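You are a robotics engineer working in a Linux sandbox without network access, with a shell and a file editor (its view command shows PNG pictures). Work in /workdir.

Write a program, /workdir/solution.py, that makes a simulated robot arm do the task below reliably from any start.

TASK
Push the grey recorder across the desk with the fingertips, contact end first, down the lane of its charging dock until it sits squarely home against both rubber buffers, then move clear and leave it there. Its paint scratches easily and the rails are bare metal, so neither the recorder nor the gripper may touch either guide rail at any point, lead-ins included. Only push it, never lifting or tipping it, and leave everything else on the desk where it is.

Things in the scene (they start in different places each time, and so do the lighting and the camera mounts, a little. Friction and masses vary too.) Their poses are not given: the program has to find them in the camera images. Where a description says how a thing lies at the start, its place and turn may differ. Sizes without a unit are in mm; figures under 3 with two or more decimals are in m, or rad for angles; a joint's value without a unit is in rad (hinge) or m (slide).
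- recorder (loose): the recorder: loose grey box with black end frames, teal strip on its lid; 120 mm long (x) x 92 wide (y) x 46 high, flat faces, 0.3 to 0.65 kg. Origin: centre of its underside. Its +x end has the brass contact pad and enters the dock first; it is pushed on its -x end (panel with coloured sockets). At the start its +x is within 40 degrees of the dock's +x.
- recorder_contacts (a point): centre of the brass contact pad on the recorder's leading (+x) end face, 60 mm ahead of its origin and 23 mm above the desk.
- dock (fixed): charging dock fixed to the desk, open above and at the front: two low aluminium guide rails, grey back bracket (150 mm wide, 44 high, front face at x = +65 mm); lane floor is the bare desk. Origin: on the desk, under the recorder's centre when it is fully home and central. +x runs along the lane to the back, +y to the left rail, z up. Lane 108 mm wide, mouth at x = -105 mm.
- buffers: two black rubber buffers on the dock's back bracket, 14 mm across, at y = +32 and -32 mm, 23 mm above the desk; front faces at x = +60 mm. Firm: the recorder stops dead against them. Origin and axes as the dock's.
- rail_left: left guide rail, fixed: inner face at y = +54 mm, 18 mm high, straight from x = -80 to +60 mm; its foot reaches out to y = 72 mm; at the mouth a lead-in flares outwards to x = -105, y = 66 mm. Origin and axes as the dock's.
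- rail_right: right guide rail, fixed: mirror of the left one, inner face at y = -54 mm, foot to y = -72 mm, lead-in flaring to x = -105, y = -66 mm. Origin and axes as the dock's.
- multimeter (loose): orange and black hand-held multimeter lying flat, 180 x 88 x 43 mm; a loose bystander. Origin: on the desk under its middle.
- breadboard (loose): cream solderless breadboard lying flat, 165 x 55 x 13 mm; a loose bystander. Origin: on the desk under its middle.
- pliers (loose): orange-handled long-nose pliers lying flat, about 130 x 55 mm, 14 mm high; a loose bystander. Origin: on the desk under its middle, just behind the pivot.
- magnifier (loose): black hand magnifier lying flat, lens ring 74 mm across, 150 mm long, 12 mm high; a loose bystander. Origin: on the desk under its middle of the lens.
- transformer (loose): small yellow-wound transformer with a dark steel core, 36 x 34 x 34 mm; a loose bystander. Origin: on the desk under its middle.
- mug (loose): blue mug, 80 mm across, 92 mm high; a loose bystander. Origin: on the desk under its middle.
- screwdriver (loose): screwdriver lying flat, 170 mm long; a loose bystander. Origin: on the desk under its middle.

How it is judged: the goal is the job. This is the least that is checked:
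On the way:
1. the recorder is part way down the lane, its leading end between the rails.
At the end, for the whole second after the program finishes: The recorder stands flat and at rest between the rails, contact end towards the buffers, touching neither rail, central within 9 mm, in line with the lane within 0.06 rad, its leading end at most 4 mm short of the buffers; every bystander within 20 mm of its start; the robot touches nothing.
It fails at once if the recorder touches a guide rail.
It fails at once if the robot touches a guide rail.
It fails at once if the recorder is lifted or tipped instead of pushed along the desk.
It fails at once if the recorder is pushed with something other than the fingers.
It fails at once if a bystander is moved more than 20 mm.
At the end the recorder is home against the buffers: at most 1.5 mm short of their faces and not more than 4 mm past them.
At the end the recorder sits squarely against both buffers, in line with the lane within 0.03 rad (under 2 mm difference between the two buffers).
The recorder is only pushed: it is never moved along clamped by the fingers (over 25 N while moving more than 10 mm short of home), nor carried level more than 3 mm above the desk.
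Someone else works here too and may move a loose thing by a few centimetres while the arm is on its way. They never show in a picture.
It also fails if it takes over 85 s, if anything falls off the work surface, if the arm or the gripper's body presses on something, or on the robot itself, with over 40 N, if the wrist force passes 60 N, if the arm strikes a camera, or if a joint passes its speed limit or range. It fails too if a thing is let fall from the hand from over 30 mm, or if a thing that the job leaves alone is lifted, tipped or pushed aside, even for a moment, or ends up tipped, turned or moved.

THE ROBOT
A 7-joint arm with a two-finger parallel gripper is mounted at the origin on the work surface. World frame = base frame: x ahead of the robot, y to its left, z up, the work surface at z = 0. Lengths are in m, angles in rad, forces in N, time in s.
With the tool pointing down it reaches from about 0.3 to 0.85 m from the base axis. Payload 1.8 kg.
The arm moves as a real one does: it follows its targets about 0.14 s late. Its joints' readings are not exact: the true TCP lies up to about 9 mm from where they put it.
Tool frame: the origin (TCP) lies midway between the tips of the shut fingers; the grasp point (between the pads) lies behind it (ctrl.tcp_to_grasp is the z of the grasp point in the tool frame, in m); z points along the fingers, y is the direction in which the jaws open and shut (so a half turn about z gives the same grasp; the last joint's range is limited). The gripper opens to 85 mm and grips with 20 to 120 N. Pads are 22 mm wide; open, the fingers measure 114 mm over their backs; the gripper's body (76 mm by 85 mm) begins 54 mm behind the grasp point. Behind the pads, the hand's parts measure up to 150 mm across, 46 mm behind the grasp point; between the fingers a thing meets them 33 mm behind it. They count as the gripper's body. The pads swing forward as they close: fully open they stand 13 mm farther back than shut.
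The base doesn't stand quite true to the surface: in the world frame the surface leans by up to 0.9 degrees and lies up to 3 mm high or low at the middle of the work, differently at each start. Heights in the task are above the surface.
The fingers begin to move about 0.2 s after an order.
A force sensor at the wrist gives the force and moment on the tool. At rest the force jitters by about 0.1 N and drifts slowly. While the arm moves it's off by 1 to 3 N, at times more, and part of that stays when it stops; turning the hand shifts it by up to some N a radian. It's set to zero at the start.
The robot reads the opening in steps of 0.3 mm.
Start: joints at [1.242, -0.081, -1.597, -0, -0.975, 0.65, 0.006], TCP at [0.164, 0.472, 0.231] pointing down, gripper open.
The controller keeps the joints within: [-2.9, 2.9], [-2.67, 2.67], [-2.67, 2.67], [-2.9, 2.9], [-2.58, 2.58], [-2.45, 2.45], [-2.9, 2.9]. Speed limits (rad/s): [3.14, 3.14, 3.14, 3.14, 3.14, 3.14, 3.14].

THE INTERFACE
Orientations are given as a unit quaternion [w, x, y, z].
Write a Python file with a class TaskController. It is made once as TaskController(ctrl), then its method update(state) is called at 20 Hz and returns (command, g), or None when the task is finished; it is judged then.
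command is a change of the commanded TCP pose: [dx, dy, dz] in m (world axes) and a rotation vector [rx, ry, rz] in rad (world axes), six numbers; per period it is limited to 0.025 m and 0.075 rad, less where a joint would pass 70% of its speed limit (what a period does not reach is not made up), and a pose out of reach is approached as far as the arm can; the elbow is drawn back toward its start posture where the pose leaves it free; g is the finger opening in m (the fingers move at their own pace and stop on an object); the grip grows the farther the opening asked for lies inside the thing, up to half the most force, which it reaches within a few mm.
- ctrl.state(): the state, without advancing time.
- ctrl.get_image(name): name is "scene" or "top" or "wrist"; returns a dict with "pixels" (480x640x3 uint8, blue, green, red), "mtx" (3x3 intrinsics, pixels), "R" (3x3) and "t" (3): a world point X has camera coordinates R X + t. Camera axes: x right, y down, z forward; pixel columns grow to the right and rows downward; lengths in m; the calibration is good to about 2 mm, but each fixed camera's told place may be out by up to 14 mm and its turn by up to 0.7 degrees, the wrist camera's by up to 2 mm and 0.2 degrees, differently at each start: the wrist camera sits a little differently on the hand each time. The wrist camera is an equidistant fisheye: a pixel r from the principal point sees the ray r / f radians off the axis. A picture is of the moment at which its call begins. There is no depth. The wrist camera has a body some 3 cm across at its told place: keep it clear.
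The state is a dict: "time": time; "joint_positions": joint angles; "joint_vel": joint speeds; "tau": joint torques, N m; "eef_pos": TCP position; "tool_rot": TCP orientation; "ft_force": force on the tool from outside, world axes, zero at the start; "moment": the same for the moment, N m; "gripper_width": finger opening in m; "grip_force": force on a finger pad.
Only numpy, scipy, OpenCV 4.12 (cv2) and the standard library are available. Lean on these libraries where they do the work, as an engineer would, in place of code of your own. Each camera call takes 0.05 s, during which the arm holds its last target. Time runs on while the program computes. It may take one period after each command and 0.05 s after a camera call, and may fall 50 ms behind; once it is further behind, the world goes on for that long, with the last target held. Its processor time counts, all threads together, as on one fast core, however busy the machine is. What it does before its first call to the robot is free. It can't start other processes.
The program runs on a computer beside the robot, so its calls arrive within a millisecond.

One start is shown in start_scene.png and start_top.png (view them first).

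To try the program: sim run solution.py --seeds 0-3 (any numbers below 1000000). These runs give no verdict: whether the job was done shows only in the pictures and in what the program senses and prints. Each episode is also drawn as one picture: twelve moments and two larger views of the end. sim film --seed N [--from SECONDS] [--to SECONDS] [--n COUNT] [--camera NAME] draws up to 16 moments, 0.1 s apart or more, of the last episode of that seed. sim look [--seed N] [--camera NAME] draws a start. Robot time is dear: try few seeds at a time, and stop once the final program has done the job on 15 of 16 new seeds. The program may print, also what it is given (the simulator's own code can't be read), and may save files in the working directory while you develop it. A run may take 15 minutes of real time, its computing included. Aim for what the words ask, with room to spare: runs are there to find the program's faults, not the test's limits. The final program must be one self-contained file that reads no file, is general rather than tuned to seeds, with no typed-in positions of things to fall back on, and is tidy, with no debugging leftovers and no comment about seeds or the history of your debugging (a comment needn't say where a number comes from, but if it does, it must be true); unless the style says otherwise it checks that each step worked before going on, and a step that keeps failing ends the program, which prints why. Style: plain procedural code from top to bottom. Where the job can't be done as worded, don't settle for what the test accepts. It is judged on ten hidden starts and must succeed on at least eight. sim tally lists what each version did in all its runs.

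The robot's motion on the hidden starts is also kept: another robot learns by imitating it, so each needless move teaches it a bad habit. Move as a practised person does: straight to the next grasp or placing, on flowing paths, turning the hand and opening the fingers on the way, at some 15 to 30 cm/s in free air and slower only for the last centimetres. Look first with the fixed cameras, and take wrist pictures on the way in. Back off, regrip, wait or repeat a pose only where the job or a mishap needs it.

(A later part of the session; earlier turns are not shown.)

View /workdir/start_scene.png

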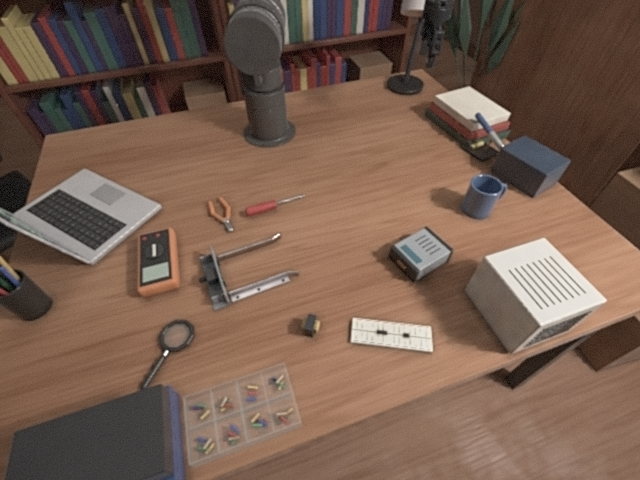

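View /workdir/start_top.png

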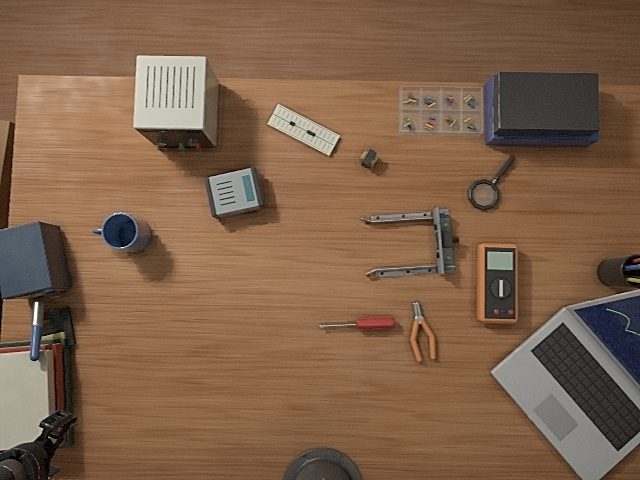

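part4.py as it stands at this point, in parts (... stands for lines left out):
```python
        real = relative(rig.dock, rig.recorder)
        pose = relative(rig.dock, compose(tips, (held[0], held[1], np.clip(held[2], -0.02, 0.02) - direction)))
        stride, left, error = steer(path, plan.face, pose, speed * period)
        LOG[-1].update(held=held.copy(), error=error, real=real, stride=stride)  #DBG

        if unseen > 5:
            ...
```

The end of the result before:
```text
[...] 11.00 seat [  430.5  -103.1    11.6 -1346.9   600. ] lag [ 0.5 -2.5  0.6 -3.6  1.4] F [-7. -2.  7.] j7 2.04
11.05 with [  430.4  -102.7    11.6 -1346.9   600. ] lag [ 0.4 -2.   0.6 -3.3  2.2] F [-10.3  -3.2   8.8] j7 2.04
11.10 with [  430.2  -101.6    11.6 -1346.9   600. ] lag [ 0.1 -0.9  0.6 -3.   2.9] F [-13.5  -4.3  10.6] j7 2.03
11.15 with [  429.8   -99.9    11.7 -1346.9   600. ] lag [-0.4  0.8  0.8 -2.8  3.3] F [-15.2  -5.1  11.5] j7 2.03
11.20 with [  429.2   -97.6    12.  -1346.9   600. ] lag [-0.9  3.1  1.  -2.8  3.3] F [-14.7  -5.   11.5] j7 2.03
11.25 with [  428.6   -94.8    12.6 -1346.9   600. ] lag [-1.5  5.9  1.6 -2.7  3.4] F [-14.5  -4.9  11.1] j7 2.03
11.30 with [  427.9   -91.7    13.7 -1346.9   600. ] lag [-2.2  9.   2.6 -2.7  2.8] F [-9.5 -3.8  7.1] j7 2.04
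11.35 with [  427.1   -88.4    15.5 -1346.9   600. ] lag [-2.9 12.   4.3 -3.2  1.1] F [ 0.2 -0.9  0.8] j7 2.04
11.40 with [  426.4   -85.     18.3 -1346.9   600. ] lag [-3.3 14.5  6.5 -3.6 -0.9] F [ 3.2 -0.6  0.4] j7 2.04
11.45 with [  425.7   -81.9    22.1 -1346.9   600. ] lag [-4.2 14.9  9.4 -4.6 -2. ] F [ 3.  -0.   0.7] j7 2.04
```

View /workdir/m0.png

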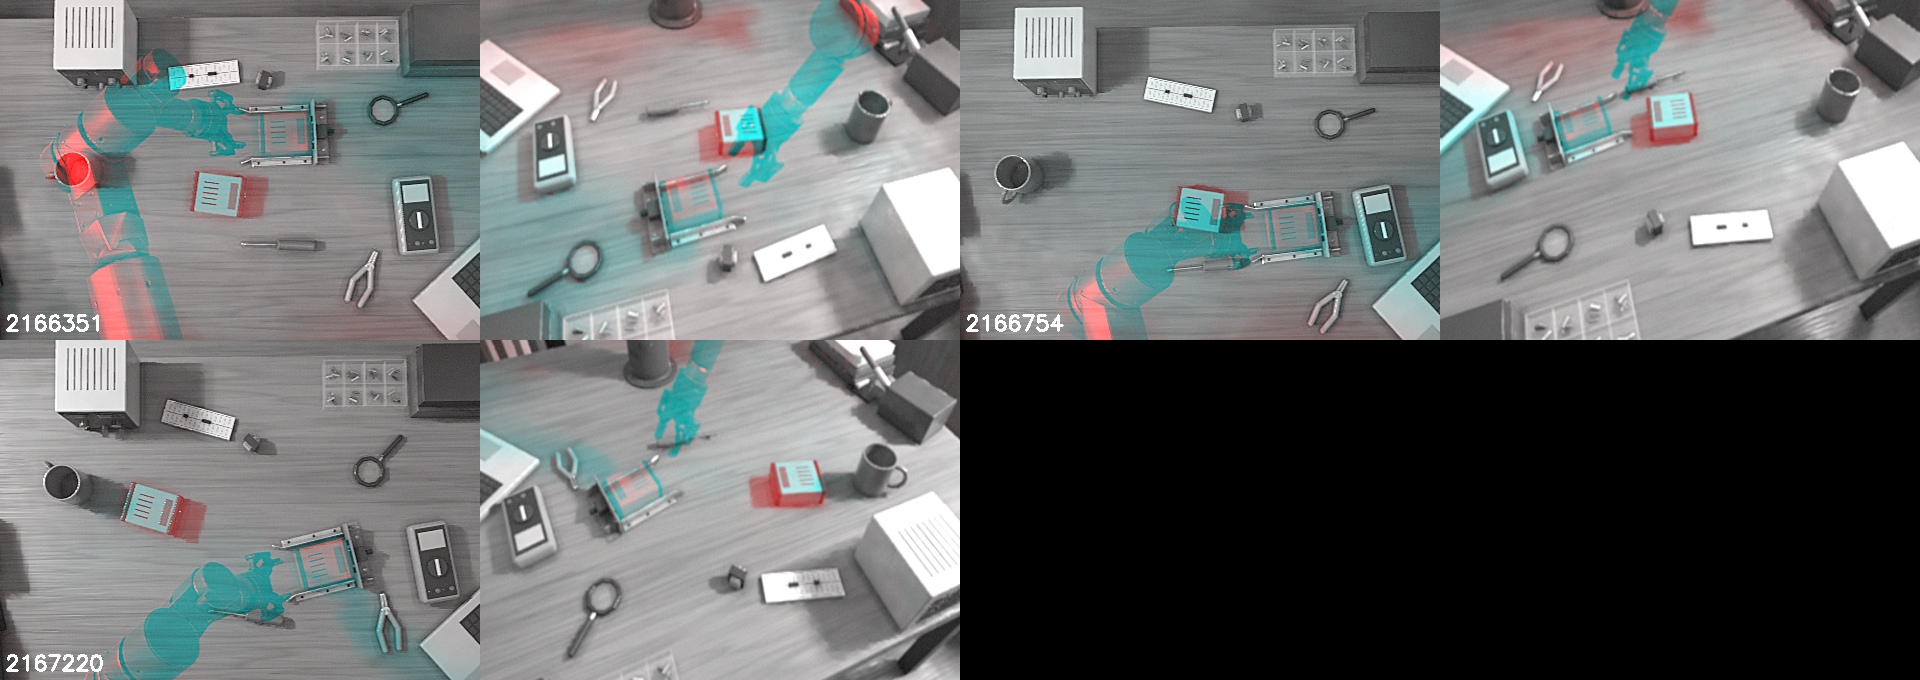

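```bash
cd /workdir; python3 - <<'E'
def rep(s,a,b):
    assert a in s,a
    return s.replace(a,b)
s=open('part3.py').read()
s=rep(s,"PUSH_HEIGHT = 0.030","PUSH_HEIGHT = 0.032")
s=rep(s,'''    return SimpleNamespace(faces=faces, genes=genes, cost=cost[0], works=shortfall[0] < 0.001,
                           face=faces[0], path=path[0], tilt=tilt[0])''','''    # Pushed aslant, the recorder creeps along the fingertips; start off centre to allow for it.
    offset = np.clip(0.06 * strides(path[0], faces[0])[1].sum(), -0.005, 0.005)
    return SimpleNamespace(faces=faces, genes=genes, cost=cost[0], works=shortfall[0] < 0.001,
                           face=faces[0], path=path[0], tilt=tilt[0], offset=offset)''')
open('part3.py','w').write(s)
s=open('part4.py').read()
s=rep(s,"(-depth - STANDOFF, 0, 0))","(-depth - STANDOFF, -plan.offset, 0))")
s=rep(s,"held = np.array([depth, 0.0, 0.0])      #","held = np.array([depth, plan.offset, 0.0])      #")
s=rep(s,"0.10, 0.06, 0.012","0.10, 0.06, 0.010")
s=rep(s,'''        if read_map(rig.chart.dock, (real[:2] + turn(real[2], RIM))[None]).min() < 0.003 and real[0] < -0.01:
''','''        if to_rails < 0.0025:
''')
s=rep(s,'''        LOG[-1].update(held''','''        to_rails = read_map(rig.chart.dock, (real[:2] + turn(real[2], RIM))[None]).min() if real[0] < -0.01 else np.inf
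        rig.nearest_rail = min(rig.nearest_rail, to_rails)
        LOG[-1].update(held''')
s=rep(s,"registered=False, dock_sightings=0,","registered=False, dock_sightings=0, nearest_rail=np.inf,")
s=rep(s,'print("done: the recorder is home")','print(f"done: the recorder is home, and kept {1000 * rig.nearest_rail:.0f} mm from the rails")')
open('part4.py','w').write(s)
E
sh build.sh; cat solution.py | sed -n 1,330p
```

```bash
cd /workdir; sed -n 330,660p solution.py
```

```bash
cd /workdir; sed -n 660,1100p solution.py; awk 'length>120' solution.py | wc -l
```

```text
"""Push the recorder into its charging dock with two fingertips.

The top camera finds the recorder, the dock and whatever else lies on the desk. A planner
chooses the fewest pushes that bring the recorder onto the lane's axis: one push on the rear
panel where there is room, otherwise a push on another face first. The wrist camera tracks the
recorder and the rails on the way, and the wrist force tells when the buffers are reached.

The steps that move the arm are generators, which yield one command per control period.

A planar pose is (x, y, yaw); an object pose adds the desk's height, (x, y, yaw, z).
A hand pose is (x, y, yaw, z, tilt): the point midway between the fingertips' leading edges,
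the direction of the push, and how far the hand leans back. Units are m, rad, N and s.
"""
from types import SimpleNamespace

import cv2
import numpy as np
from scipy.optimize import differential_evolution, least_squares
from scipy.spatial.transform import Rotation

cv2.setNumThreads(1)


class Stop(Exception):
    """The job cannot go on; the message says why."""


# ---------------------------------------------------------------- planar geometry

def wrap(angle):
    return (angle + np.pi) % (2 * np.pi) - np.pi


def turn(angle, xy):
    c, s = np.cos(angle), np.sin(angle)
    xy = np.asarray(xy, float)
    return np.stack([c * xy[..., 0] - s * xy[..., 1], s * xy[..., 0] + c * xy[..., 1]], -1)


def compose(frame, pose):
    """A planar pose given in `frame`, in the frame's own parent."""
    return np.r_[frame[:2] + turn(frame[2], pose[:2]), frame[2] + pose[2]]


def relative(frame, pose):
    """The planar pose as seen from `frame`."""
    return np.r_[turn(-frame[2], pose[:2] - frame[:2]), wrap(pose[2] - frame[2])]


def place(pose, points):
    """World positions of points given in an object's frame."""
    xy = pose[:2] + turn(pose[2], points[..., :2])
    return np.concatenate([xy, points[..., 2:] + pose[3]], -1)


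def box(x0, x1, y0, y1):
    return np.array([(x0, y0), (x1, y0), (x1, y1), (x0, y1)])


# ---------------------------------------------------------------- the recorder and the dock

HALF_LENGTH, HALF_WIDTH, LID = 0.060, 0.046, 0.046
LANE, RAIL_TOP, MOUTH = 0.054, 0.018, -0.105
FOOTPRINT = box(-HALF_LENGTH, HALF_LENGTH, -HALF_WIDTH, HALF_WIDTH)
BRIGHT, WARM, RED = 0, 1, 2     # picture channels: log brightness, red - blue, red - green


def edge_model(lines):
    """Sample edges given in mm as (start, end, z, channel); the channel is higher on the left."""
    points, normals, channels = [], [], []
    for start, end, z, channel in lines:
        start, along = np.array(start, float), np.subtract(end, start)
        length = np.linalg.norm(along)
        count = max(1, int(length / 4))
        for share in (np.arange(count) + 0.5) / count:
            points.append(np.r_[start + share * along, z] / 1000)
            normals.append([-along[1] / length, along[0] / length, 0])
            channels.append(channel)
    return dict(points=np.array(points), normals=np.array(normals), channels=np.array(channels))


def with_mirror(lines):
    return lines + [((b[0], -b[1]), (a[0], -a[1]), z, channel) for a, b, z, channel in lines]


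def outline(corners, z, channel):
    """The edges round an anticlockwise polygon in which the channel is low."""
    return [(b, a, z, channel) for a, b in zip(corners, np.roll(corners, -1, 0))]


# Markings on the lid and details of the rails, in mm, measured from wrist pictures.
SLOTS = [box(-33.8, -0.4, y - 1.4, y + 1.4) for y in 11.96 * np.arange(-2, 3)]
STRIP = box(25.2, 42.8, -29.4, 29.4)
SCREWS = [(x, 64.5) + turn((np.arange(10) + 0.5) * np.pi / 5, (3.8, 0)) for x in (-65, -5, 45)]
RAIL_PLAN = [box(-80, 60, 54, 72), np.array([(-106, 63), (-80, 54), (-80, 57), (-105, 67)])]
DOCK_PLAN = RAIL_PLAN + [part * (1, -1) for part in RAIL_PLAN] + [box(65, 100, -75, 75)]

# "paint" is the look from above in the plane at "height", as (polygon in mm, BRIGHT, WARM);
# its first entry is the ground on which the rest is drawn.
RECORDER = SimpleNamespace(
    height=LID, painted=[BRIGHT, WARM],
    paint=[(box(-58, 58, -44, 44), -0.8, 0), (box(-48, 48, -44, 44), 0, 0), (STRIP, -0.3, -0.8)]
    + [(slot, -0.9, 0) for slot in SLOTS],
    **edge_model(outline(STRIP, 46, WARM)
                 + [line for slot in SLOTS for line in outline(slot, 46, BRIGHT)]
                 + [((-48, 40), (-48, -40), 46, BRIGHT), ((48, -40), (48, 40), 46, BRIGHT)]))
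DOCK = SimpleNamespace(
    height=0.010, painted=[WARM],
    paint=[(box(-115, 110, -90, 90), 0, 1)] + [(part, 0, 0) for part in DOCK_PLAN],
    **edge_model(with_mirror(
        [((-78, 72), (56, 72), 3, WARM),            # outer edge of the foot
         ((-80, 66), (-80, 71), 3, WARM),           # front end of the foot
         ((50, 53.6), (-78, 53.6), 18, WARM),       # inner top edge of the rail
         ((-82, 54.7), (-103, 62), 18, WARM),       # top edges of the lead-in
         ((-102, 65.5), (-90, 61.3), 18, WARM)]
        + [line for screw in SCREWS for line in outline(screw, 4, BRIGHT)])))


# ---------------------------------------------------------------- seeing

def take_picture(ctrl, name):
    shot = ctrl.get_image(name)
    blue, green, red = cv2.split(cv2.GaussianBlur(shot["pixels"].astype(np.float32), (3, 3), 0.7))
    total = blue + green + red + 20
    R, t = np.asarray(shot["R"]), np.asarray(shot["t"])
    return SimpleNamespace(
        planes=cv2.merge([np.log(total), 4 * (red - blue) / total, 4 * (red - green) / total]),
        R=R, t=t, K=np.asarray(shot["mtx"]), eye=-R.T @ t, wrist=name == "wrist")


def project(view, points):
    local = points @ view.R.T + view.t
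    if view.wrist:
        radius = np.maximum(np.hypot(local[..., 0], local[..., 1]), 1e-9)
        scale = np.arctan2(radius, local[..., 2]) / radius
    else:
        scale = 1 / local[..., 2]
    return local[..., :2] * scale[..., None] * np.diag(view.K)[:2] + view.K[:2, 2]


def sample(view, points):
    pixels = project(view, points).astype(np.float32)
    return cv2.remap(view.planes, pixels, None, cv2.INTER_LINEAR, borderMode=cv2.BORDER_REPLICATE)


def visible(view, model, pose, recorder=None):
    """Which edge samples are in the picture, hidden by neither hand, rail nor recorder."""
    points = place(pose, model.points)
    u, v = project(view, points).T
    seen = (u > 4) & (u < 635) & (v > 4) & (v < 475)
    if view.wrist:
        seen &= (v < 300) | ((u > 290) & (u < 415) & (v < 420))     # above or between the fingers

    def sight_line(frame, height):
        share = (frame[3] + height - view.eye[2]) / (points[:, 2:] - view.eye[2])
        return turn(-frame[2], (view.eye + share * (points - view.eye))[:, :2] - frame[:2])

    if model is DOCK:
        on_foot = model.points[:, 2] < RAIL_TOP - 0.001
        seen &= ~on_foot | (sight_line(pose, RAIL_TOP)[:, 1] * np.sign(model.points[:, 1]) > LANE + 0.004)
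    if recorder is not None:
        for height in (LID, 0.6 * LID):
            seen &= (np.abs(sight_line(recorder, height)) > (HALF_LENGTH + 0.003, HALF_WIDTH + 0.003)).any(1)
    return seen


def grid(low, high, cell, z):
    x, y = np.meshgrid(np.arange(low[0], high[0], cell), np.arange(low[1], high[1], cell))
    return np.dstack([x, y, np.full_like(x, z)])


def fill(canvas, corners, value):
    cv2.fillPoly(canvas, [np.round(corners * 16).astype(np.int32)], value, shift=4)


def search(view, model, centre, reach, yaws, cell):
    """Template search within `reach` of the object pose `centre`: (best pose, correlation)."""
    low, high = model.paint[0][0][0], model.paint[0][0][2]
    drawing = np.zeros((high[1] - low[1], high[0] - low[0], 2), np.float32)
    for polygon, *colour in model.paint:
        fill(drawing, polygon - low, colour)
    size = np.round((high - low) / 1000 / cell).astype(int)
    template = cv2.resize(drawing, tuple(size), interpolation=cv2.INTER_AREA)[..., model.painted]
    span = reach + high.max() / 1000 + 0.03
    ground = sample(view, place(np.r_[centre[:2], 0, centre[3]],
                                grid((-span, -span), (span, span), cell, model.height)))
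    ground = cv2.GaussianBlur(ground[..., model.painted], (3, 3), 0.6)
    best, best_score = centre, -1.0
    for yaw in yaws:
        spin = cv2.getRotationMatrix2D((span / cell, span / cell), np.degrees(yaw), 1)
        turned = cv2.warpAffine(ground, spin, ground.shape[1::-1], borderMode=cv2.BORDER_REFLECT)
        _, score, _, corner = cv2.minMaxLoc(cv2.matchTemplate(turned, template, cv2.TM_CCOEFF_NORMED))
        if score > best_score:
            origin = (np.array(corner) - 0.5) * cell - span - low / 1000
            best, best_score = np.r_[centre[:2] + turn(yaw, origin), yaw, centre[3]], score
    return best, best_score


def fit_edges(view, model, guess, spread, reaches, recorder=None):
    """Fit the model's edges to the picture, from a guess with the given spread.

    Returns the pose and the share of the samples in view that agree with it, counted apart for
    the lengthwise and the crosswise edges and taking the worse.
    """
    pose = guess.copy()
    pixel = np.linalg.norm(view.eye - place(pose, model.points).mean(0)) / view.K[0, 0]
    for reach in reaches:
        seen = visible(view, model, pose, recorder)
        if seen.sum() < 20:
            return guess, 0.0
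        points, normals, channels = model.points[seen], model.normals[seen], model.channels[seen]
        rows = np.arange(len(points))
        steps = int(reach / pixel) + 3
        offsets = np.arange(-steps, steps + 1) * pixel
        lines = place(pose, points[:, None] + offsets[:, None] * normals[:, None])
        profiles = sample(view, lines)[rows, :, channels]
        rise = profiles[:, 2:] - profiles[:, :-2]
        peak = 1 + np.argmax((rise / (1 + (offsets[1:-1] / (1.5 * reach)) ** 2))[:, 1:-1], 1)
        before, top, after = (rise[rows, peak + k] for k in (-1, 0, 1))
        found = (top > 0.07) & (top >= before) & (top >= after)
        if found.sum() < 10:
            return guess, 0.0
        shift = offsets[peak + 1] + pixel * 0.5 * (after - before) / np.maximum(2 * top - before - after, 1e-6)
        rays = (place(pose, points + shift[:, None] * normals) - view.eye)[found]
        points, normals = points[found], normals[found]

        def misfit(trial):
            hits = view.eye + rays * (points[:, 2:] + trial[3] - view.eye[2]) / rays[:, 2:]
            local = turn(-trial[2], hits[:, :2] - trial[:2]) - points[:, :2]
            return np.r_[(local * normals[:, :2]).sum(1) / pixel, (trial - guess) / spread]

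        result = least_squares(misfit, pose, loss="cauchy", x_scale=spread, max_nfev=12, ftol=1e-3)
        pose = result.x
    found[found] = np.abs(result.fun[:-4]) < 1.8
    crosswise = np.abs(model.normals[seen, 0]) > 0.45
    return pose, min(found[group].sum() / max(group.sum(), 6) for group in (crosswise, ~crosswise))


def find_from_afar(view, model, centre, reach, yaws):
    """The object's pose in a fixed camera's own frame, or None."""
    pose, _ = search(view, model, centre, reach, yaws, 0.006 if reach > 0.1 else 0.004)
    pose, score = search(view, model, pose, 0.0, pose[2] + np.linspace(-0.12, 0.12, 7), 0.002)
    pose, agreeing = fit_edges(view, model, pose, np.array([0.01, 0.01, 0.1, 1e-4]), (0.004, 0.003))
    return pose if score > 0.55 and agreeing > 0.2 else None


# ---------------------------------------------------------------- what else is on the desk

MAP_LOW, MAP_HIGH, MAP_CELL = np.array([-0.80, -0.46]), np.array([0.20, 0.46]), 0.002
FLAT, SMALL, MUG_SIZED, BIG = 1, 2, 3, 4            # kinds of thing in the map; 0 is bare desk
HEIGHTS = {FLAT: 0.015, SMALL: 0.044, MUG_SIZED: 0.095, BIG: 0.128}


def disc(diameter):
    size = int(diameter / MAP_CELL) | 1
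    return cv2.getStructuringElement(cv2.MORPH_ELLIPSE, (size, size))


def distance_to(mask):
    return cv2.distanceTransform((mask == 0).astype(np.uint8), cv2.DIST_L2, 5) * MAP_CELL


def plan_view(view, dock):
    """The top picture laid out in the dock's frame."""
    return sample(view, place(dock, grid(MAP_LOW, MAP_HIGH, MAP_CELL, 0.0)))


def dock_mask(shape):
    mask = np.zeros(shape, np.uint8)
    for part in DOCK_PLAN:
        fill(mask, (part / 1000 - MAP_LOW) / MAP_CELL, 1)
    return mask


def cells_of(dock, xy):
    return (turn(-dock[2], xy - dock[:2]) - MAP_LOW) / MAP_CELL


def silhouette(view, dock, pose, corners, height):
    """The map cells that an upright block at `pose` covers in the top picture."""
    bottom = pose[:2] + turn(pose[2], corners)
    top = view.eye[:2] + (bottom - view.eye[:2]) * view.eye[2] / (view.eye[2] - height)
    return cv2.convexHull(cells_of(dock, np.vstack([bottom, top])).astype(np.float32))[:, 0]


def contours_of(mask):
    return cv2.findContours(mask.astype(np.uint8), cv2.RETR_EXTERNAL, cv2.CHAIN_APPROX_SIMPLE)[0]


def bare_wood(ground):
    """How the desk would look with nothing on it."""
    scale = np.float32((30, 150, 150))
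    coarse = np.clip(ground[::6, ::6] * scale, 0, 255).astype(np.uint8)
    return cv2.resize(cv2.medianBlur(coarse, 35), ground.shape[1::-1]) / scale


def find_clutter(view, wood, dock, recorder):
    """A map, in the dock's frame, of everything but the wood, the dock and the recorder."""
    ground = plan_view(view, dock)
    brighter = ground[..., BRIGHT] - wood[..., BRIGHT]
    redness = ground[..., RED] / np.maximum(wood[..., RED], 0.25)
    colour = np.minimum(ground[..., WARM] / np.maximum(wood[..., WARM], 0.4), redness)
    # Glare pales the wood smoothly, so a faint difference counts only against its surroundings.
    surroundings = cv2.morphologyEx(np.minimum(colour, 1), cv2.MORPH_CLOSE, np.ones((15, 15), np.uint8))
    sure = ((colour < 0.35) | ((colour < 0.72) & (brighter < -0.15))
            | ((redness > 1.9) & (brighter > -0.45)))
    mask = sure | (colour < 0.79 * surroundings) | ((redness > 1.45) & (brighter > -0.2))

    known = np.zeros(mask.shape, np.uint8)
    fill(known, silhouette(view, dock, recorder, FOOTPRINT, LID), 1)
    for part in DOCK_PLAN:
        fill(known, silhouette(view, dock, dock, part / 1000, LID if part[:, 0].min() > 0 else RAIL_TOP), 1)
    mask &= distance_to(known) > 0.008
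    things = np.zeros_like(known)
    count, labels = cv2.connectedComponents(cv2.morphologyEx(mask.astype(np.uint8), cv2.MORPH_CLOSE, disc(0.010)))
    real = np.bincount(labels[sure & mask], minlength=count) >= 10
    cv2.drawContours(things, contours_of(real[labels] & (labels > 0)), -1, 1, cv2.FILLED)

    # Sort the things by height, going by their size and colour.
    def under(cells, height):
        return cells + (cells_of(dock, view.eye[:2]) - cells) * height / view.eye[2]

    clutter = np.zeros_like(known)
    pale = cv2.morphologyEx(things & (colour < 0.5) & (brighter > -0.3), cv2.MORPH_CLOSE, disc(0.014))
    for contour in contours_of(cv2.morphologyEx(pale, cv2.MORPH_OPEN, disc(0.042))):
        centre, sides, angle = cv2.minAreaRect(contour)
        corners = cv2.boxPoints((centre, np.add(sides, 2), angle))
        width, length = np.sort(sides) * MAP_CELL
        if width > 0.12:                                        # the lid of a big case
            fill(clutter, under(corners, HEIGHTS[BIG] - 0.01), BIG)
```

```text
            fill(clutter, under(corners, HEIGHTS[BIG] - 0.01), BIG)
        elif width < 0.07 and length > 0.12:                    # the breadboard
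            fill(clutter, corners, FLAT)
    things[distance_to(clutter == FLAT) < 0.003] = 0
    depth = distance_to(things == 0)
    for contour in contours_of(things):
        blob = cv2.drawContours(np.zeros_like(known), [contour], -1, 1, cv2.FILLED)
        thickness = 2 * depth[blob > 0].max()
        centre, radius = cv2.minEnclosingCircle(contour)
        if thickness > 0.010 and radius * MAP_CELL < 0.03:      # the transformer, whose windings look like wood
            centre = np.round(under(np.array(centre), 0.025)).astype(int)
            cv2.circle(blob, tuple(centre.tolist()), round(0.022 / MAP_CELL), 1, cv2.FILLED)
        if thickness > 0.06:
            blob *= BIG if thickness > 0.125 else MUG_SIZED
        else:                                                   # a shaft or a wire lies low
            stout = cv2.dilate(cv2.morphologyEx(blob, cv2.MORPH_OPEN, disc(0.016)), disc(0.010))
            blob *= np.where(stout, SMALL, FLAT).astype(np.uint8)
        clutter = np.maximum(clutter, blob)
    return clutter


def arm_cover(view, dock, state):
    """The map cells that the arm may hide in the top picture."""
    tcp = state["eef_pos"]
    axis = Rotation.from_quat(state["tool_rot"], scalar_first=True).apply([0, 0, -1])
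    outward = turn(state["joint_positions"][0], (1, 0))
    joints = [(tcp, 0.08), (tcp + 0.15 * axis, 0.12), (tcp + 0.40 * axis, 0.11),
              (np.r_[0.40 * outward, 0.65], 0.11), (np.array([0, 0, 0.55]), 0.15), (np.zeros(3), 0.12)]
    ring = turn(np.linspace(0, 2 * np.pi, 12, endpoint=False), (1, 0))
    cover = np.zeros(np.round((MAP_HIGH - MAP_LOW) / MAP_CELL).astype(int)[::-1], np.uint8)
    for pair in zip(joints, joints[1:]):
        points = np.vstack([view.eye[:2] + (centre[:2] + radius * ring - view.eye[:2])
                            * view.eye[2] / (view.eye[2] - centre[2]) for centre, radius in pair])
        fill(cover, cv2.convexHull(cells_of(dock, points).astype(np.float32))[:, 0], 1)
    return cover


# ---------------------------------------------------------------- planning (in the dock's frame)

OPENING = 0.064         # the two fingertips then bear about 36 mm either side of the hand's middle
TIP_EDGE = np.array([0.011, 0.0, -0.006])   # the pads' leading edge in the tool frame at that opening
PUSH_HEIGHT = 0.032
UPRIGHT, LEANING = 0.08, 0.60               # leaning back lets the wrist camera see the rails ahead
LEAN_PER_METRE = 4.0
STANDOFF = 0.008
REACH, TWIST = 0.83, 2.85                   # how far the arm reaches and its last joint turns
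PLAN_SLANT, PLAN_LEVER = 0.36, 0.027        # what a plan may ask of the fingertips (see assess)
STEER_SLANT, STEER_LEVER = 0.52, 0.036      # and what the steering may
GATE = -0.160                               # the recorder's x from which the push is straight

# The face pushed on: direction of the push in the recorder's frame, the face's distance from
# the centre, and whether the wrist camera leads (the last joint cannot always turn that far).
FACES = {"rear": (0.0, HALF_LENGTH, True),
         "right": (np.pi / 2, HALF_WIDTH, True),
         "left": (-np.pi / 2, HALF_WIDTH, False),
         "front": (np.pi, HALF_LENGTH, False)}

# Balls that cover the hand, as tool x, y, z and radius; the last one is the wrist camera.
HAND = np.array([(0, side * y, z, r) for side in (-1, 1) for y, z, r in
                 [(0.036, -0.016, 0.012), (0.040, -0.038, 0.015), (0.048, -0.068, 0.021), (0.040, -0.092, 0.025)]]
                + [(0, 0, -0.108, 0.044), (0, 0, -0.160, 0.046), (0, 0, -0.220, 0.055), (0.084, -0.015, -0.143, 0.025)])
RIM = np.concatenate([np.linspace(a, b, 8, endpoint=False) for a, b in zip(FOOTPRINT, np.roll(FOOTPRINT, -1, 0))])


def signed_distance(mask):
    return distance_to(mask) - distance_to(mask == 0) if mask.any() else np.ones(mask.shape, np.float32)


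def read_map(field, xy):
    cells = ((xy - MAP_LOW) / MAP_CELL).astype(np.float32).reshape(len(xy), -1, 2)
    return cv2.remap(field, cells, None, cv2.INTER_LINEAR, borderMode=cv2.BORDER_REPLICATE).reshape(xy.shape[:-1])


def make_chart(clutter, base):
    """Distance maps (to the dock, to other things, to things of each height) and the lane's entry.

    The entry lies on the lane's axis, unless a thing stands close beside the way in.
    """
    dock, things = dock_mask(clutter.shape), signed_distance(clutter)
    by_height = [(height, distance_to(clutter == kind)) for kind, height in HEIGHTS.items() if (clutter == kind).any()]
    offsets = np.linspace(-0.003, 0.003, 7)
    room = np.array([read_map(things, RIM + np.linspace((GATE, y), (0, y), 16)[:, None]).min() for y in offsets])
    best = np.argmax(np.minimum(room, 0.008) - 0.3 * np.abs(offsets))
    return SimpleNamespace(base=base, dock=signed_distance(dock), things=things,
                           by_height=by_height + [(RAIL_TOP + 0.004, distance_to(dock))],
                           gate=np.array([GATE, offsets[best], 0.0]), lane_room=room[best])


def hand_gap(chart, xy, yaw, z, tilt, leads):
    """The least distance from the hand to anything charted, for arrays of hand poses."""
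    side = 1 if leads else -1
    out, back = side * HAND[:, 0] - TIP_EDGE[0], TIP_EDGE[2] - HAND[:, 2]
    cos, sin = np.cos(tilt)[..., None], np.sin(tilt)[..., None]
    ahead, up = out * cos - back * sin, out * sin + back * cos + z
    balls = xy[..., None, :] + turn(yaw[..., None], np.stack(np.broadcast_arrays(ahead, -side * HAND[:, 1]), -1))
    gaps = [np.hypot(read_map(field, balls), np.maximum(up - height, 0)) for height, field in chart.by_height]
    return (np.min(gaps, 0) - HAND[:, 3]).min(-1)


def curve(start, end, bends, count):
    """Smooth paths from start to end poses, bowed sideways and in yaw: (paths, count, 3)."""
    u = np.linspace(0, 1, count)
    chord = end - start
    length = np.hypot(chord[:, 0], chord[:, 1])[:, None]
    shapes = u * (1 - u) * np.array([u ** 0, 2 * u - 1])
    path = start[:, None] + chord[:, None] * u[:, None]
    path[..., :2] += (bends[:, :2] @ shapes)[..., None] * turn(np.pi / 2, chord[:, None, :2])
    path[..., 2] += (bends[:, 2:] @ shapes) * length / 0.1
    return path


def strides(path, face):
    """Each stride of a path as (forward, sideways, turn), seen from the pushing hand."""
    step = np.diff(path, axis=-2)
    local = turn(-(path[..., 1:, 2] - step[..., 2] / 2 + FACES[face][0]), step[..., :2])
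    return local[..., 0], local[..., 1], step[..., 2]


def tilt_along(face, first_tilt, travelled):
    most = LEANING if face == "rear" else UPRIGHT
    return np.minimum(most, first_tilt + LEAN_PER_METRE * travelled)


def lay_out(chart, start, faces, genes, count):
    """The pushes that rows of the optimiser's numbers stand for, as (face, paths, first tilts).

    Each push has four bends. The last one adds the hand's first tilt, and each earlier one
    its length, its slant and how much it turns the recorder.
    """
    pushes, here = [], np.tile(start, (len(genes), 1))
    for index, face in enumerate(faces):
        own = genes[:, 7 * index:7 * index + 7]
        if index == len(faces) - 1:
            end, tilt = np.tile(chart.gate, (len(genes), 1)), own[:, 4]
        else:
            length, slant, swing = own[:, 4:].T
            heading = here[:, 2] + FACES[face][0] + slant + swing * length / 0.2
            end = here + np.c_[length * np.cos(heading), length * np.sin(heading), swing * length / 0.1]
            tilt = np.full(len(genes), UPRIGHT)
        pushes.append((face, curve(here, end, own[:, :4], count), tilt))
        here = end
    return pushes


def assess(chart, pushes, caution):
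    """(cost, shortfall) of candidate plans; a shortfall of zero means the plan can be pushed.

    The recorder stays put on both fingertips while the push keeps inside their friction cone
    and its line passes between them. Resting on its corners, it resists a turn with a moment
    of depth**2 per unit of curvature and push force. A `caution` below 1 eases the margins.
    """
    cost, shortfall = 0.0, 0.0
    for face, path, first_tilt in pushes:
        direction, depth, leads = FACES[face]
        forward, sideways, swing = strides(path, face)
        lever = depth ** 2 * swing + depth * sideways
        needed = caution * np.maximum(np.abs(sideways) / PLAN_SLANT, np.abs(lever) / PLAN_LEVER)
        strain = np.minimum(needed / np.maximum(forward, 1e-5), 1.5)
        rim = path[..., None, :2] + turn(path[..., 2:], RIM)
        to_dock, to_things = read_map(chart.dock, rim).min(-1), read_map(chart.things, rim).min(-1)
        back = np.full(path.shape[1], depth)
        back[0] += STANDOFF
        yaw = path[..., 2] + direction
        travelled = np.cumsum(np.c_[0 * first_tilt, np.abs(forward)], 1)
        tips = path[..., :2] - turn(yaw, np.c_[back, 0 * back])
        tilt = tilt_along(face, first_tilt[:, None], travelled)
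        to_hand = hand_gap(chart, tips, yaw, PUSH_HEIGHT, tilt, leads)
        outward = tips - chart.base
        twist = np.abs(wrap(np.arctan2(outward[..., 1], outward[..., 0]) - yaw - (0 if leads else np.pi)))
        shortfall = (shortfall + np.maximum(needed - forward, 0).sum(1)
                     + np.maximum(np.hypot(outward[..., 0], outward[..., 1]) - REACH, 0).max(1)
                     + 0.05 * np.maximum(caution * (twist + tilt * np.sin(twist)) - TWIST, 0).max(1))
        by_dock = (0.009, 0.022) if face == "rear" else (0.014, 0.040)
        for gap, least, liked in ((to_dock, *by_dock), (to_things, 0.004, 0.025), (to_hand, 0.003, 0.020)):
            if path is pushes[0][1] and gap is not to_hand:     # it cannot help where it starts
                least = np.minimum(least, np.maximum(gap[:, :1] - 0.001, 0))
            shortfall = shortfall + np.maximum(caution * least - gap.min(1, keepdims=True), 0)[:, 0]
            cramped = np.maximum(1 - gap / liked, 0) ** 2
            cost = cost + 0.2 * cramped.mean(1) + 0.1 * cramped.max(1)
        cost = cost + np.hypot(forward, sideways).sum(1) + np.abs(swing).sum(1) * 0.04 + 0.08 * (strain ** 2).mean(1)
    cost = cost + 0.04 * (LEANING - first_tilt) + 0.04 * strain[:, -2:].mean(1) ** 2
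    return cost, shortfall


def lined_up(chart, pose):
    """Whether steering alone will bring the recorder into line with the lane in time."""
    run_up = np.clip(GATE + 0.015 - pose[0], 0, 0.06)
    nose = pose[1] + HALF_LENGTH * pose[2] - chart.gate[1]
    return abs(nose) < 0.006 + 0.12 * run_up and abs(pose[2]) < 0.05 + run_up


def make_plan(chart, start, faces, genes, caution):
    """A plan from `start`, with its first push laid out in full."""
    if len(faces) == 1 and lined_up(chart, start):
        start, genes = np.r_[min(start[0], GATE - 0.01), chart.gate[1:]], genes * (0, 0, 0, 0, 1)
    cost, shortfall = assess(chart, lay_out(chart, start, faces, genes[None], 13), caution)
    _, path, tilt = lay_out(chart, start, faces, genes[None], 60)[0]
    # Pushed aslant, the recorder creeps along the fingertips; start off centre to allow for it.
    offset = np.clip(0.06 * strides(path[0], faces[0])[1].sum(), -0.005, 0.005)
    return SimpleNamespace(faces=faces, genes=genes, cost=cost[0], works=shortfall[0] < 0.001,
                           face=faces[0], path=path[0], tilt=tilt[0], offset=offset)


def optimise(chart, start, faces, caution):
    """The best plan that pushes on these faces in turn."""
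    bends = [(-1.0, 1.0), (-0.7, 0.7), (-1.5, 1.5), (-1.2, 1.2)]
    bounds = (bends + [(0.015, 0.30), (-0.4, 0.4), (-1.5, 1.5)]) * (len(faces) - 1) + bends + [(UPRIGHT, LEANING)]

    def objective(genes):
        cost, shortfall = assess(chart, lay_out(chart, start, faces, genes.T, 13), caution)
        return cost + 30 * shortfall

    random = np.random.default_rng(0)
    low, high = np.array(bounds).T
    first = random.uniform(low, high, (24 + 24 * len(faces), len(bounds)))
    first[:, np.arange(len(bounds)) % 7 < 4] *= 0.25
    best = differential_evolution(objective, bounds, init=first, maxiter=15 + 25 * len(faces), mutation=(0.4, 0.9),
                                  recombination=0.9, tol=0.01, polish=False, vectorized=True,
                                  updating="deferred", rng=random)
    return make_plan(chart, start, faces, best.x, caution)


def choose_plan(chart, start):
    """The simplest plan that works, pushing on the rear panel alone wherever that will do."""
    if chart.lane_room < 0.002:
        raise Stop("something lies in the way into the lane, and the recorder cannot pass without moving it")
    if lined_up(chart, start):
        plan = make_plan(chart, start, ("rear",), np.array([0, 0, 0, 0, LEANING]), 1.0)
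        if plan.works:
            return plan
    near, far = ("left", "right") if start[1] > 0 else ("right", "left")
    either_side = [(near, "rear"), (far, "rear")]
    choices = [([("rear",)], 1.0),
               ([("rear",)], 0.9),
               (either_side if abs(start[1]) < 0.03 else either_side[:1], 1.0),
               (either_side, 0.9),
               ([("front", "rear"), ("front", near, "rear")], 0.9),
               ([("rear", near, "rear"), (near, far, "rear"), (far, near, "rear"), (near, "front", "rear")], 0.85)]
    for sequences, caution in choices:
        plans = [plan for plan in (optimise(chart, start, faces, caution) for faces in sequences) if plan.works]
        if plans:
            return min(plans, key=lambda plan: plan.cost + 0.15 * len(plan.faces))
    raise Stop("found no way to push the recorder into the lane without touching something else")


# ---------------------------------------------------------------- moving the arm
# A tool pose is (x, y, z, azimuth, tilt): the TCP, the side on which the wrist camera sits,
# and how far the fingers point that way.

LAG = 0.19      # from a command being sent to the arm being there
START_TCP = (0.164, 0.472, 0.231)       # the first target; the arm still sags below it at first


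def tool_rotation(tool):
    return Rotation.from_euler("ZYX", [tool[3], -tool[4], np.pi])


def measured_tool(state):
    azimuth, pitch, _ = Rotation.from_quat(state["tool_rot"], scalar_first=True).as_euler("ZYX")
    return np.r_[state["eef_pos"], azimuth, -pitch]


def tool_for(hand, leads):
    """The tool pose for a hand pose, its azimuth within the last joint's range."""
    side = 1 if leads else -1
    outward = np.arctan2(hand[1], hand[0])
    tool = np.r_[hand[[0, 1, 3]], outward + wrap(hand[2] + (0 if leads else np.pi) - outward), side * hand[4]]
    tool[:3] -= tool_rotation(tool).apply(TIP_EDGE * (side, 1, 1))
    return tool


def fingertips(tool, leads):
    """The planar pose of the fingertips' leading edge."""
    edge = tool[:3] + tool_rotation(tool).apply(TIP_EDGE * (1 if leads else -1, 1, 1))
    return np.r_[edge[:2], tool[3] + (0 if leads else np.pi)]


def limited(vector, most):
    return vector * min(1.0, most / max(np.linalg.norm(vector), 1e-12))


def move_to(rig, tool, tolerance=0.005):
    """Send one command towards `tool`, and return the time since the one before.

    While the arm moves slowly, it is trimmed to within `tolerance` of its earlier targets.
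    """
    now = rig.ctrl.state()
    period = np.clip(now["time"] - rig.times[-1], 0.05, 0.10)
    old = rig.targets[-1]
    step = tool - old
    step *= min(1.0, 0.022 / max(np.linalg.norm(step[:3]), 1e-9), 0.072 / max(np.linalg.norm(step[3:]), 1e-9))
    command = np.r_[step[:3], (tool_rotation(old + step) * tool_rotation(old).inv()).as_rotvec()]
    if tolerance and np.linalg.norm(step[:3]) < 0.07 * period and np.linalg.norm(step[3:]) < 0.3 * period:
        due = np.array([np.interp(now["time"] - LAG, rig.times, column) for column in np.array(rig.targets).T])
        behind = due[:3] - now["eef_pos"]
        unturned = (tool_rotation(due) * Rotation.from_quat(now["tool_rot"], scalar_first=True).inv()).as_rotvec()
        command += 1.5 * period * np.r_[behind - limited(behind, tolerance), unturned - limited(unturned, 4 * tolerance)]
    rig.times, rig.targets = rig.times[-11:] + [now["time"]], rig.targets[-11:] + [old + step]
    rig.forces = rig.forces[-11:] + [now["ft_force"]]
    yield command, OPENING
    return period


def bezier(points, u):
    u = np.asarray(u)[..., None]
    return (1 - u) ** 3 * points[0] + 3 * u * (1 - u) ** 2 * points[1] + 3 * u ** 2 * (1 - u) * points[2] + u ** 3 * points[3]


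def ease(share, ramp_up, ramp_down):
    """Progress from 0 to 1 at a steady rate between two ramps, given as shares of the time."""
    times = np.linspace(0, 1, 101)
    rate = np.minimum(1, np.minimum(times / ramp_up, (1 - times) / ramp_down))
    done = np.r_[0, np.cumsum(rate[1:] + rate[:-1])]
    return np.interp(share, times, done / done[-1])


# ---------------------------------------------------------------- keeping track of things

def survey(ctrl):
    """Find everything with the fixed cameras; returns the record that the later steps keep up."""
    for _ in range(3):
        top = take_picture(ctrl, "top")
        below = np.r_[top.eye[:2] - top.R[2, :2] * top.eye[2] / top.R[2, 2], 0, 0]
        recorder = find_from_afar(top, RECORDER, below, 0.4, np.arange(-np.pi, np.pi, 0.2))
        dock = None if recorder is None else find_from_afar(top, DOCK, below, 0.4, recorder[2] + np.linspace(-0.9, 0.9, 19))
        if dock is not None:
            break
    else:
        raise Stop("the top camera does not show the " + ("recorder" if recorder is None else "dock"))
    from_scene = find_from_afar(take_picture(ctrl, "scene"), RECORDER, recorder, 0.06, recorder[2] + np.array([-0.1, 0, 0.1]))
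    wood = bare_wood(plan_view(top, dock))
```

```text
    wood = bare_wood(plan_view(top, dock))
    clutter = find_clutter(top, wood, dock, recorder)
    state = ctrl.state()
    return SimpleNamespace(
        ctrl=ctrl, recorder=recorder.copy(), dock=dock.copy(), top_dock=dock, wood=wood, clutter=clutter,
        chart=make_chart(clutter, relative(dock, np.zeros(3))[:2]),
        first_seen={"top": recorder, "scene": from_scene}, registered=False, dock_sightings=0, nearest_rail=np.inf,
        times=[state["time"] - 0.1, state["time"] - 0.05], forces=[state["ft_force"]],
        targets=[np.r_[START_TCP, measured_tool(state)[3], 0]] * 2,
    )


def register(rig):
    """Carry the dock over into the arm's frame, by way of the recorder just seen from the wrist."""
    offset = rig.recorder[:2] - rig.first_seen["top"][:2]
    for name, before in rig.first_seen.items():
        if before is not None:
            now = find_from_afar(take_picture(rig.ctrl, name), RECORDER, before, 0.07,
                                 rig.recorder[2] + np.array([-0.1, 0, 0.1]))
            if now is not None:
                offset -= now[:2] - before[:2]      # in case someone has moved it
                break
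    rig.dock = np.r_[rig.top_dock[:2] + limited(offset, 0.03), rig.top_dock[2], rig.recorder[3]]


def refresh_chart(rig):
    """Chart the desk anew where the top camera sees it past the arm and the recorder."""
    state = rig.ctrl.state()
    top = take_picture(rig.ctrl, "top")
    recorder = compose(rig.top_dock, relative(rig.dock, rig.recorder))
    fresh = find_clutter(top, rig.wood, rig.top_dock, recorder)
    hidden = arm_cover(top, rig.top_dock, state)
    fill(hidden, silhouette(top, rig.top_dock, recorder, 1.3 * FOOTPRINT, LID), 1)
    _, labels = cv2.connectedComponents((hidden | (fresh > 0)).astype(np.uint8))
    hidden = np.isin(labels, np.unique(labels[hidden > 0]))
    rig.clutter = np.where(hidden, rig.clutter, fresh)
    rig.chart = make_chart(rig.clutter, rig.chart.base)


def track_recorder(view, guess, fresh):
    """The recorder's pose in a wrist picture, or None; a `fresh` guess is good to a few mm."""
    for searching in (False, True) if fresh else (True,):
        if searching:
            if visible(view, RECORDER, guess).mean() < 0.7:
                return None
            guess, _ = search(view, RECORDER, guess, 0.07, guess[2] + np.linspace(-0.6, 0.6, 9), 0.004)
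            guess, _ = search(view, RECORDER, guess, 0.0, guess[2] + np.linspace(-0.1, 0.1, 5), 0.002)
        pose, agreeing = fit_edges(view, RECORDER, guess, np.array([0.004, 0.004, 0.04, 0.004]), (0.0045, 0.003, 0.002))
        if agreeing > 0.65 and visible(view, RECORDER, pose).mean() > 0.4:
            return pose
    return None


def track_dock(rig, view):
    """The dock's pose in a wrist picture that shows enough of the rails, or None."""
    guess = rig.dock if rig.dock_sightings else np.r_[rig.dock[:3], rig.recorder[3]]
    seen = visible(view, DOCK, guess, rig.recorder)
    if seen.sum() < 36:
        return None
    spread = np.array([0.003, 0.003, 0.004, 0.002])
    reaches = (0.004, 0.002) if rig.dock_sightings > 2 else (0.009, 0.005, 0.003, 0.002)
    pose, agreeing = fit_edges(view, DOCK, guess, spread, reaches, rig.recorder)
    if agreeing < 0.55 and not rig.dock_sightings and seen.mean() > 0.6:
        guess, _ = search(view, DOCK, guess, 0.03, guess[2:3], 0.002)
        pose, agreeing = fit_edges(view, DOCK, guess, spread, reaches, rig.recorder)
    return pose if agreeing >= 0.55 else None


def look(rig, fresh=True):
    """Take a wrist picture and update the poses; tells whether the recorder was seen."""
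    view = take_picture(rig.ctrl, "wrist")
    pose = track_recorder(view, rig.recorder, fresh)
    if pose is not None:
        # The registration holds once wrist pictures before and after it show the recorder unmoved.
        rig.registered |= fresh and np.linalg.norm(pose[:2] - rig.recorder[:2]) < 0.006
        rig.recorder = np.r_[pose[:3], (pose[3] + rig.recorder[3]) / 2 if fresh else pose[3]]
        if not rig.registered:
            register(rig)
    dock = track_dock(rig, view) if rig.registered else None
    if dock is not None:
        rig.dock_sightings += 1
        rig.dock = rig.dock + max(0.35, 1 / (1 + rig.dock_sightings)) * (dock - rig.dock)
    return pose is not None


# ---------------------------------------------------------------- the steps of the job

UP = np.array([0.0, 0.0, 1.0])
TRAVEL_SPEED, TURN_RATE = 0.26, 1.4
PUSH_SPEED, LANE_SPEED, CREEP_SPEED = 0.10, 0.06, 0.010
SEATING = 0.006         # the last stretch, pushed by feel


def standoff_tool(rig, plan):
    """The tool pose just short of the face to be pushed."""
    direction, depth, leads = FACES[plan.face]
    tips = compose(compose(rig.recorder, (0, 0, direction)), (-depth - STANDOFF, -plan.offset, 0))
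    return tool_for(np.r_[tips, rig.recorder[3] + PUSH_HEIGHT, plan.tilt], leads)


def route_gaps(rig, tools):
    """The hand's distance from anything charted, at each of the tool poses."""
    tips = np.array([relative(rig.dock, fingertips(tool, True)) for tool in tools])
    lift = TIP_EDGE[0] * np.sin(tools[:, 4]) - TIP_EDGE[2] * np.cos(tools[:, 4])
    return hand_gap(rig.chart, tips[:, :2], tips[:, 2], (tools[:, 2] + lift - rig.recorder[3])[:, None], tools[:, 4], True)


def plan_route(rig, goal, face):
    """The lowest clear curve to `goal`: (least gap, tool poses at even times, duration)."""
    start = rig.targets[-1]
    backward = np.r_[turn(rig.recorder[2] + FACES[face][0], (-1, 0)), 0]
    low = start[2] < rig.recorder[3] + LID + 0.015
    away = np.r_[start[:2] - rig.recorder[:2], 0] / np.linalg.norm(start[:2] - rig.recorder[:2])
    distance = np.linalg.norm(goal[:3] - start[:3])
    shares, u = np.linspace(0, 1, 81), np.linspace(0, 1, 101)
    routes = []
    for rise, lean in ((1.0, 0.35), (1.0, 0.0), (1.5, 0.0), (2.2, 0.0)):
        height = rise * (0.11 if low else np.clip(0.4 * distance, 0.05, 0.20))
        leave = height * (UP + lean * away) if low else 0.35 * (goal[:3] - start[:3]) * (1, 1, 0)
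        line = bezier([start[:3], start[:3] + leave, goal[:3] + height * (UP + lean * backward), goal[:3]], u)
        along = np.r_[0, np.cumsum(np.linalg.norm(np.diff(line, axis=0), axis=1))]

        # The hand turns once it is clear of the recorder, and has finished before it comes down.
        wait, turning = 0.35 * low, np.abs(goal[3:] - start[3:]).sum() / TURN_RATE + 0.5
        duration = max(along[-1] / TRAVEL_SPEED + 0.9, wait + turning + 0.8)
        turning = max(turning, duration - wait - 1.4)
        progress = along[-1] * ease(shares, 0.5 / duration, min(1.1 / duration, 0.6))
        turned = ease((shares * duration - wait) / turning, 0.5 / max(turning, 1), 0.5 / max(turning, 1))
        tools = np.c_[np.array([np.interp(progress, along, column) for column in line.T]).T,
                      start[3:] + turned[:, None] * (goal[3:] - start[3:])]
        gaps = route_gaps(rig, tools[::2])
        routes.append((gaps.min(), tools, duration))
        if gaps.min() > min(0.025, gaps[0] - 0.002, gaps[-1] - 0.002):
            break
    return max(routes, key=lambda route: route[0])


def approach(rig, plan):
    """Fly to the face to be pushed, looking on the way in.

    Returns the plan, fitted to where the recorder really is, or None if it no longer works.
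    """
    first_goal = standoff_tool(rig, plan)
    first_gap, tools, duration = plan_route(rig, first_goal, plan.face)
    times = np.linspace(0, duration, len(tools))
    last_high = times[np.nonzero(tools[:, 2] >= min(first_goal[2] + 0.045, tools[:, 2].max()))[0][-1]]
    correction, clock, pace, period = np.zeros(5), 0.0, 1.0, 0.05
    seen_at, charted, waited = -np.inf, False, 0.0
    while clock < duration:
        now = rig.ctrl.state()["time"]
        turn_rate = np.linalg.norm(rig.targets[-1][3:] - rig.targets[-2][3:]) / period
        news = False
        if turn_rate < 0.65 and clock > max(duration - 1.7, 0.4 * duration):
            if rig.registered and seen_at > now - 0.3 and not charted and clock > last_high - 0.3:
                refresh_chart(rig)
                news = charted = True
            elif look(rig, fresh=seen_at > now - 0.5):
                news, seen_at = True, now
        shift = standoff_tool(rig, plan) - first_goal
        lacking = shift - correction
        if news and rig.registered:
            plan = make_plan(rig.chart, relative(rig.dock, rig.recorder), plan.faces, plan.genes, 0.75)
            gap = route_gaps(rig, tools[times >= clock][::-4] + shift).min()
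            startled = clock > last_high + 0.2 and np.linalg.norm(lacking[:3]) > 0.012
            if not plan.works or gap < min(0.006, first_gap - 0.004) or startled:
                return None
        correction += np.r_[limited(0.6 * lacking[:3], 0.10 * period), limited(0.6 * lacking[3:], 0.5 * period)]

        # The fingers go down beside the recorder only once it is seen and they are lined up.
        ready = (rig.registered and seen_at > -np.inf
                 and np.linalg.norm(lacking[:3]) < 0.005 + 0.05 * max(0, last_high + 0.15 - clock))
        go = ready or clock < last_high - 0.15
        pace = np.clip(pace + (4 if go else -4) * period, 0, 1)
        waited += 0 if go else period
        if waited > 2.5:
            raise Stop("the wrist camera does not find the recorder where it should be")
        clock += pace * period
        period = yield from move_to(rig, np.array([np.interp(clock, times, column) for column in tools.T]) + correction)
    return plan


def steer(path, face, pose, stride):
    """The next (forward, sideways, turn) along the path, the way left, and the error now."""
    direction, depth, _ = FACES[face]
    forward, sideways, swing = strides(path, face)
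    along = np.r_[0, np.cumsum(np.maximum(forward, 1e-6))]
    nearest = np.argmin(np.linalg.norm(path[:, :2] - pose[:2], axis=1))
    here = along[nearest] + turn(-path[nearest, 2] - direction, pose[:2] - path[nearest, :2])[0]
    wanted, then = (np.array([np.interp(s, along, column) for column in path.T]) for s in (here, here + 0.01))
    error = relative(pose + (0, 0, direction), wanted + (0, 0, direction))
    _, drift, bend = (value[0] / 0.01 for value in strides(np.array([wanted, then]), face))
    slant = np.clip(drift + error[1] / 0.025, -STEER_SLANT, STEER_SLANT)
    bend += error[2] / 0.030
    excess = max(1.0, abs(depth ** 2 * bend + depth * slant) / STEER_LEVER)
    return stride * np.array([1, slant / excess, bend / excess]), along[-1] - here, error


def push(rig, plan):
    """Push along the plan's first path, or on down the lane if it is the last one.

    Returns None when done, or else the reason for breaking off.
    """
    direction, depth, leads = FACES[plan.face]
    final = len(plan.faces) == 1
    path = np.vstack([plan.path, np.linspace(plan.path[-1], plan.path[-1] * (0, 1, 1), 60)[1:]]) if final else plan.path
    tips, tilt = fingertips(rig.targets[-1], leads), abs(rig.targets[-1][4])
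    height = rig.recorder[3]
    held = np.array([depth, plan.offset, 0.0])      # the recorder as seen from the fingertips
    travelled, speed, period, unseen = -STANDOFF, 0.03, 0.05, 0
    rest = rig.ctrl.state()["ft_force"]
    while True:
        # Where is the recorder now, and where will it be once the arm has caught up?
        state = rig.ctrl.state()
        actual = fingertips(measured_tool(state), leads)
        if relative(actual, rig.recorder)[0] < held[0] + 0.001:
            rig.recorder = np.r_[compose(actual, held - (0, 0, direction)), rig.recorder[3]]
        if leads and look(rig):        # from behind the fingers the camera sees too little of the lid
            seen = relative(actual, rig.recorder + (0, 0, direction, 0))
            held += 0.5 * (seen - held) * (travelled > 0.012, 1, 1)
            unseen = 0
        else:
            unseen += leads
        real = relative(rig.dock, rig.recorder)
        pose = relative(rig.dock, compose(tips, (held[0], held[1], np.clip(held[2], -0.02, 0.02) - direction)))
        stride, left, error = steer(path, plan.face, pose, speed * period)
        to_rails = read_map(rig.chart.dock, (real[:2] + turn(real[2], RIM))[None]).min() if real[0] < -0.01 else np.inf
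        rig.nearest_rail = min(rig.nearest_rail, to_rails)

        if unseen > 5:
            return "lost sight of the recorder"
        if abs(held[1]) > 0.012 or (travelled > 0.05 and abs(held[2]) > 0.15):
            return "the recorder slipped on the fingertips"
        if abs(error[1]) > 0.015:
            return "the recorder strayed from its path"
        if np.linalg.norm(state["ft_force"] - rest) > 16:
            return "the recorder met something on the way"
        if to_rails < 0.0025:
            return "the recorder came too near a rail"
        if final and real[0] + HALF_LENGTH > MOUTH + 0.005 and rig.dock_sightings < 2:
            return "the wrist camera does not show the rails"
        if left < (SEATING if final else 0.001):
            rig.recorder = np.r_[compose(rig.dock, pose), rig.recorder[3]]      # where it will come to rest
            return None

        # Carry the hand along as if the recorder were fixed to it.
        if travelled < 0:
            stride = stride * (1, 0, 0)
        tips = compose(compose(compose(tips, (held[0], held[1], 0)), stride), (-held[0], -held[1], 0))
        travelled += stride[0]
        tilt += np.clip(tilt_along(plan.face, plan.tilt, max(travelled, 0)) - tilt, 0, 0.35 * period)
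        height += np.clip(rig.recorder[3] - height, -0.02 * stride[0], 0.02 * stride[0])
        period = yield from move_to(rig, tool_for(np.r_[tips, height + PUSH_HEIGHT, tilt], leads),
                                    tolerance=0.001 if travelled > 0.015 else 0.005)

        cruise = PUSH_SPEED if not final or pose[0] < GATE - 0.03 else LANE_SPEED
        speed = min(speed + 0.15 * period, max(cruise, speed - 0.1 * period),
                    0.04 if travelled < 0.004 else np.inf,
                    0.55 * stride[0] / max(abs(stride[2]), 1e-9),
                    np.sqrt(CREEP_SPEED ** 2 + 0.2 * max(left - stride[0] - (SEATING if final else 0), 0)))


def seat(rig):
    """Creep on until the wrist feels the buffers; tells whether it did."""
    ahead = np.r_[turn(rig.dock[2], (1, 0)), 0, 0, 0]
    sliding = np.median([force @ ahead[:3] for force in rig.forces[-6:]])
    for _ in range(int((SEATING + 0.010) / (CREEP_SPEED * 0.05))):
        yield from move_to(rig, rig.targets[-1] + CREEP_SPEED * 0.05 * ahead, tolerance=None)
        if sliding - max(rig.forces[-1] @ ahead[:3], rig.ctrl.state()["ft_force"] @ ahead[:3]) > 4:
            return True
    return False


def withdraw(rig, rise):
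    """Take the fingertips off the face, backwards first and then upwards."""
    start = rig.targets[-1]
    backward = np.r_[turn(start[3], (-np.sign(start[4]), 0)), 0]       # against the way the fingers point
    if rise:
        points = [0 * UP, 0.025 * backward, 0.03 * backward + 0.3 * rise * UP, 0.035 * backward + rise * UP]
    else:
        points = np.linspace(0 * UP, 0.004 * backward, 4)
    for share in np.linspace(0, 1, 21 if rise else 4)[1:]:
        yield from move_to(rig, start + np.r_[bezier(points, ease(share, 0.4, 0.35)), 0, 0], tolerance=None)


def is_home(rig):
    """Look whether the recorder stands square against the buffers."""
    view = take_picture(rig.ctrl, "wrist")
    recorder, dock = track_recorder(view, rig.recorder, True), track_dock(rig, view)
    if recorder is None:
        return False
    rig.recorder = recorder
    x, y, yaw = relative(rig.dock if dock is None else dock, recorder)
    print(f"recorder in the dock: {1000 * x:+.1f} mm along, {1000 * y:+.1f} mm across, {yaw:+.3f} rad")
    return abs(x) < 0.0035 and abs(y) < 0.007 and abs(yaw) < 0.025


def push_home(rig, plan):
    """Push after push until the recorder is home, planning anew after each."""
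    trouble = "the recorder kept being moved"
    for _ in range(8):
        plan = yield from approach(rig, plan)
        if plan is not None:
            print("pushing on the", plan.face, "face")
            problem = yield from push(rig, plan)
            if problem is None and len(plan.faces) == 1:
                felt = yield from seat(rig)
                rig.recorder[:3] = compose(rig.dock, relative(rig.dock, rig.recorder) * (0, 1, 1))
                yield from withdraw(rig, rise=0.07)
                if is_home(rig) and felt:
                    return
                problem = "the recorder did not come to rest against the buffers"
            else:
                yield from withdraw(rig, rise=0)
            if problem:
                trouble = problem
                print("broke off:", problem)
        if rig.ctrl.state()["time"] > 65:
            raise Stop("out of time")
        plan = choose_plan(rig.chart, relative(rig.dock, rig.recorder))
    raise Stop(trouble)


def do_the_job(ctrl):
    rig = None
    try:
        rig = survey(ctrl)
        plan = choose_plan(rig.chart, relative(rig.dock, rig.recorder))
        yield from push_home(rig, plan)
        print(f"done: the recorder is home, and kept {1000 * rig.nearest_rail:.0f} mm from the rails")
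    except Stop as reason:
        print("stopped:", reason)
        if rig is not None and rig.targets[-1][2] < rig.recorder[3] + LID:
            yield from withdraw(rig, rise=0.07)


class TaskController:
    def __init__(self, ctrl):
        self.steps = do_the_job(ctrl)

    def update(self, state):
        return next(self.steps, None)
5
```

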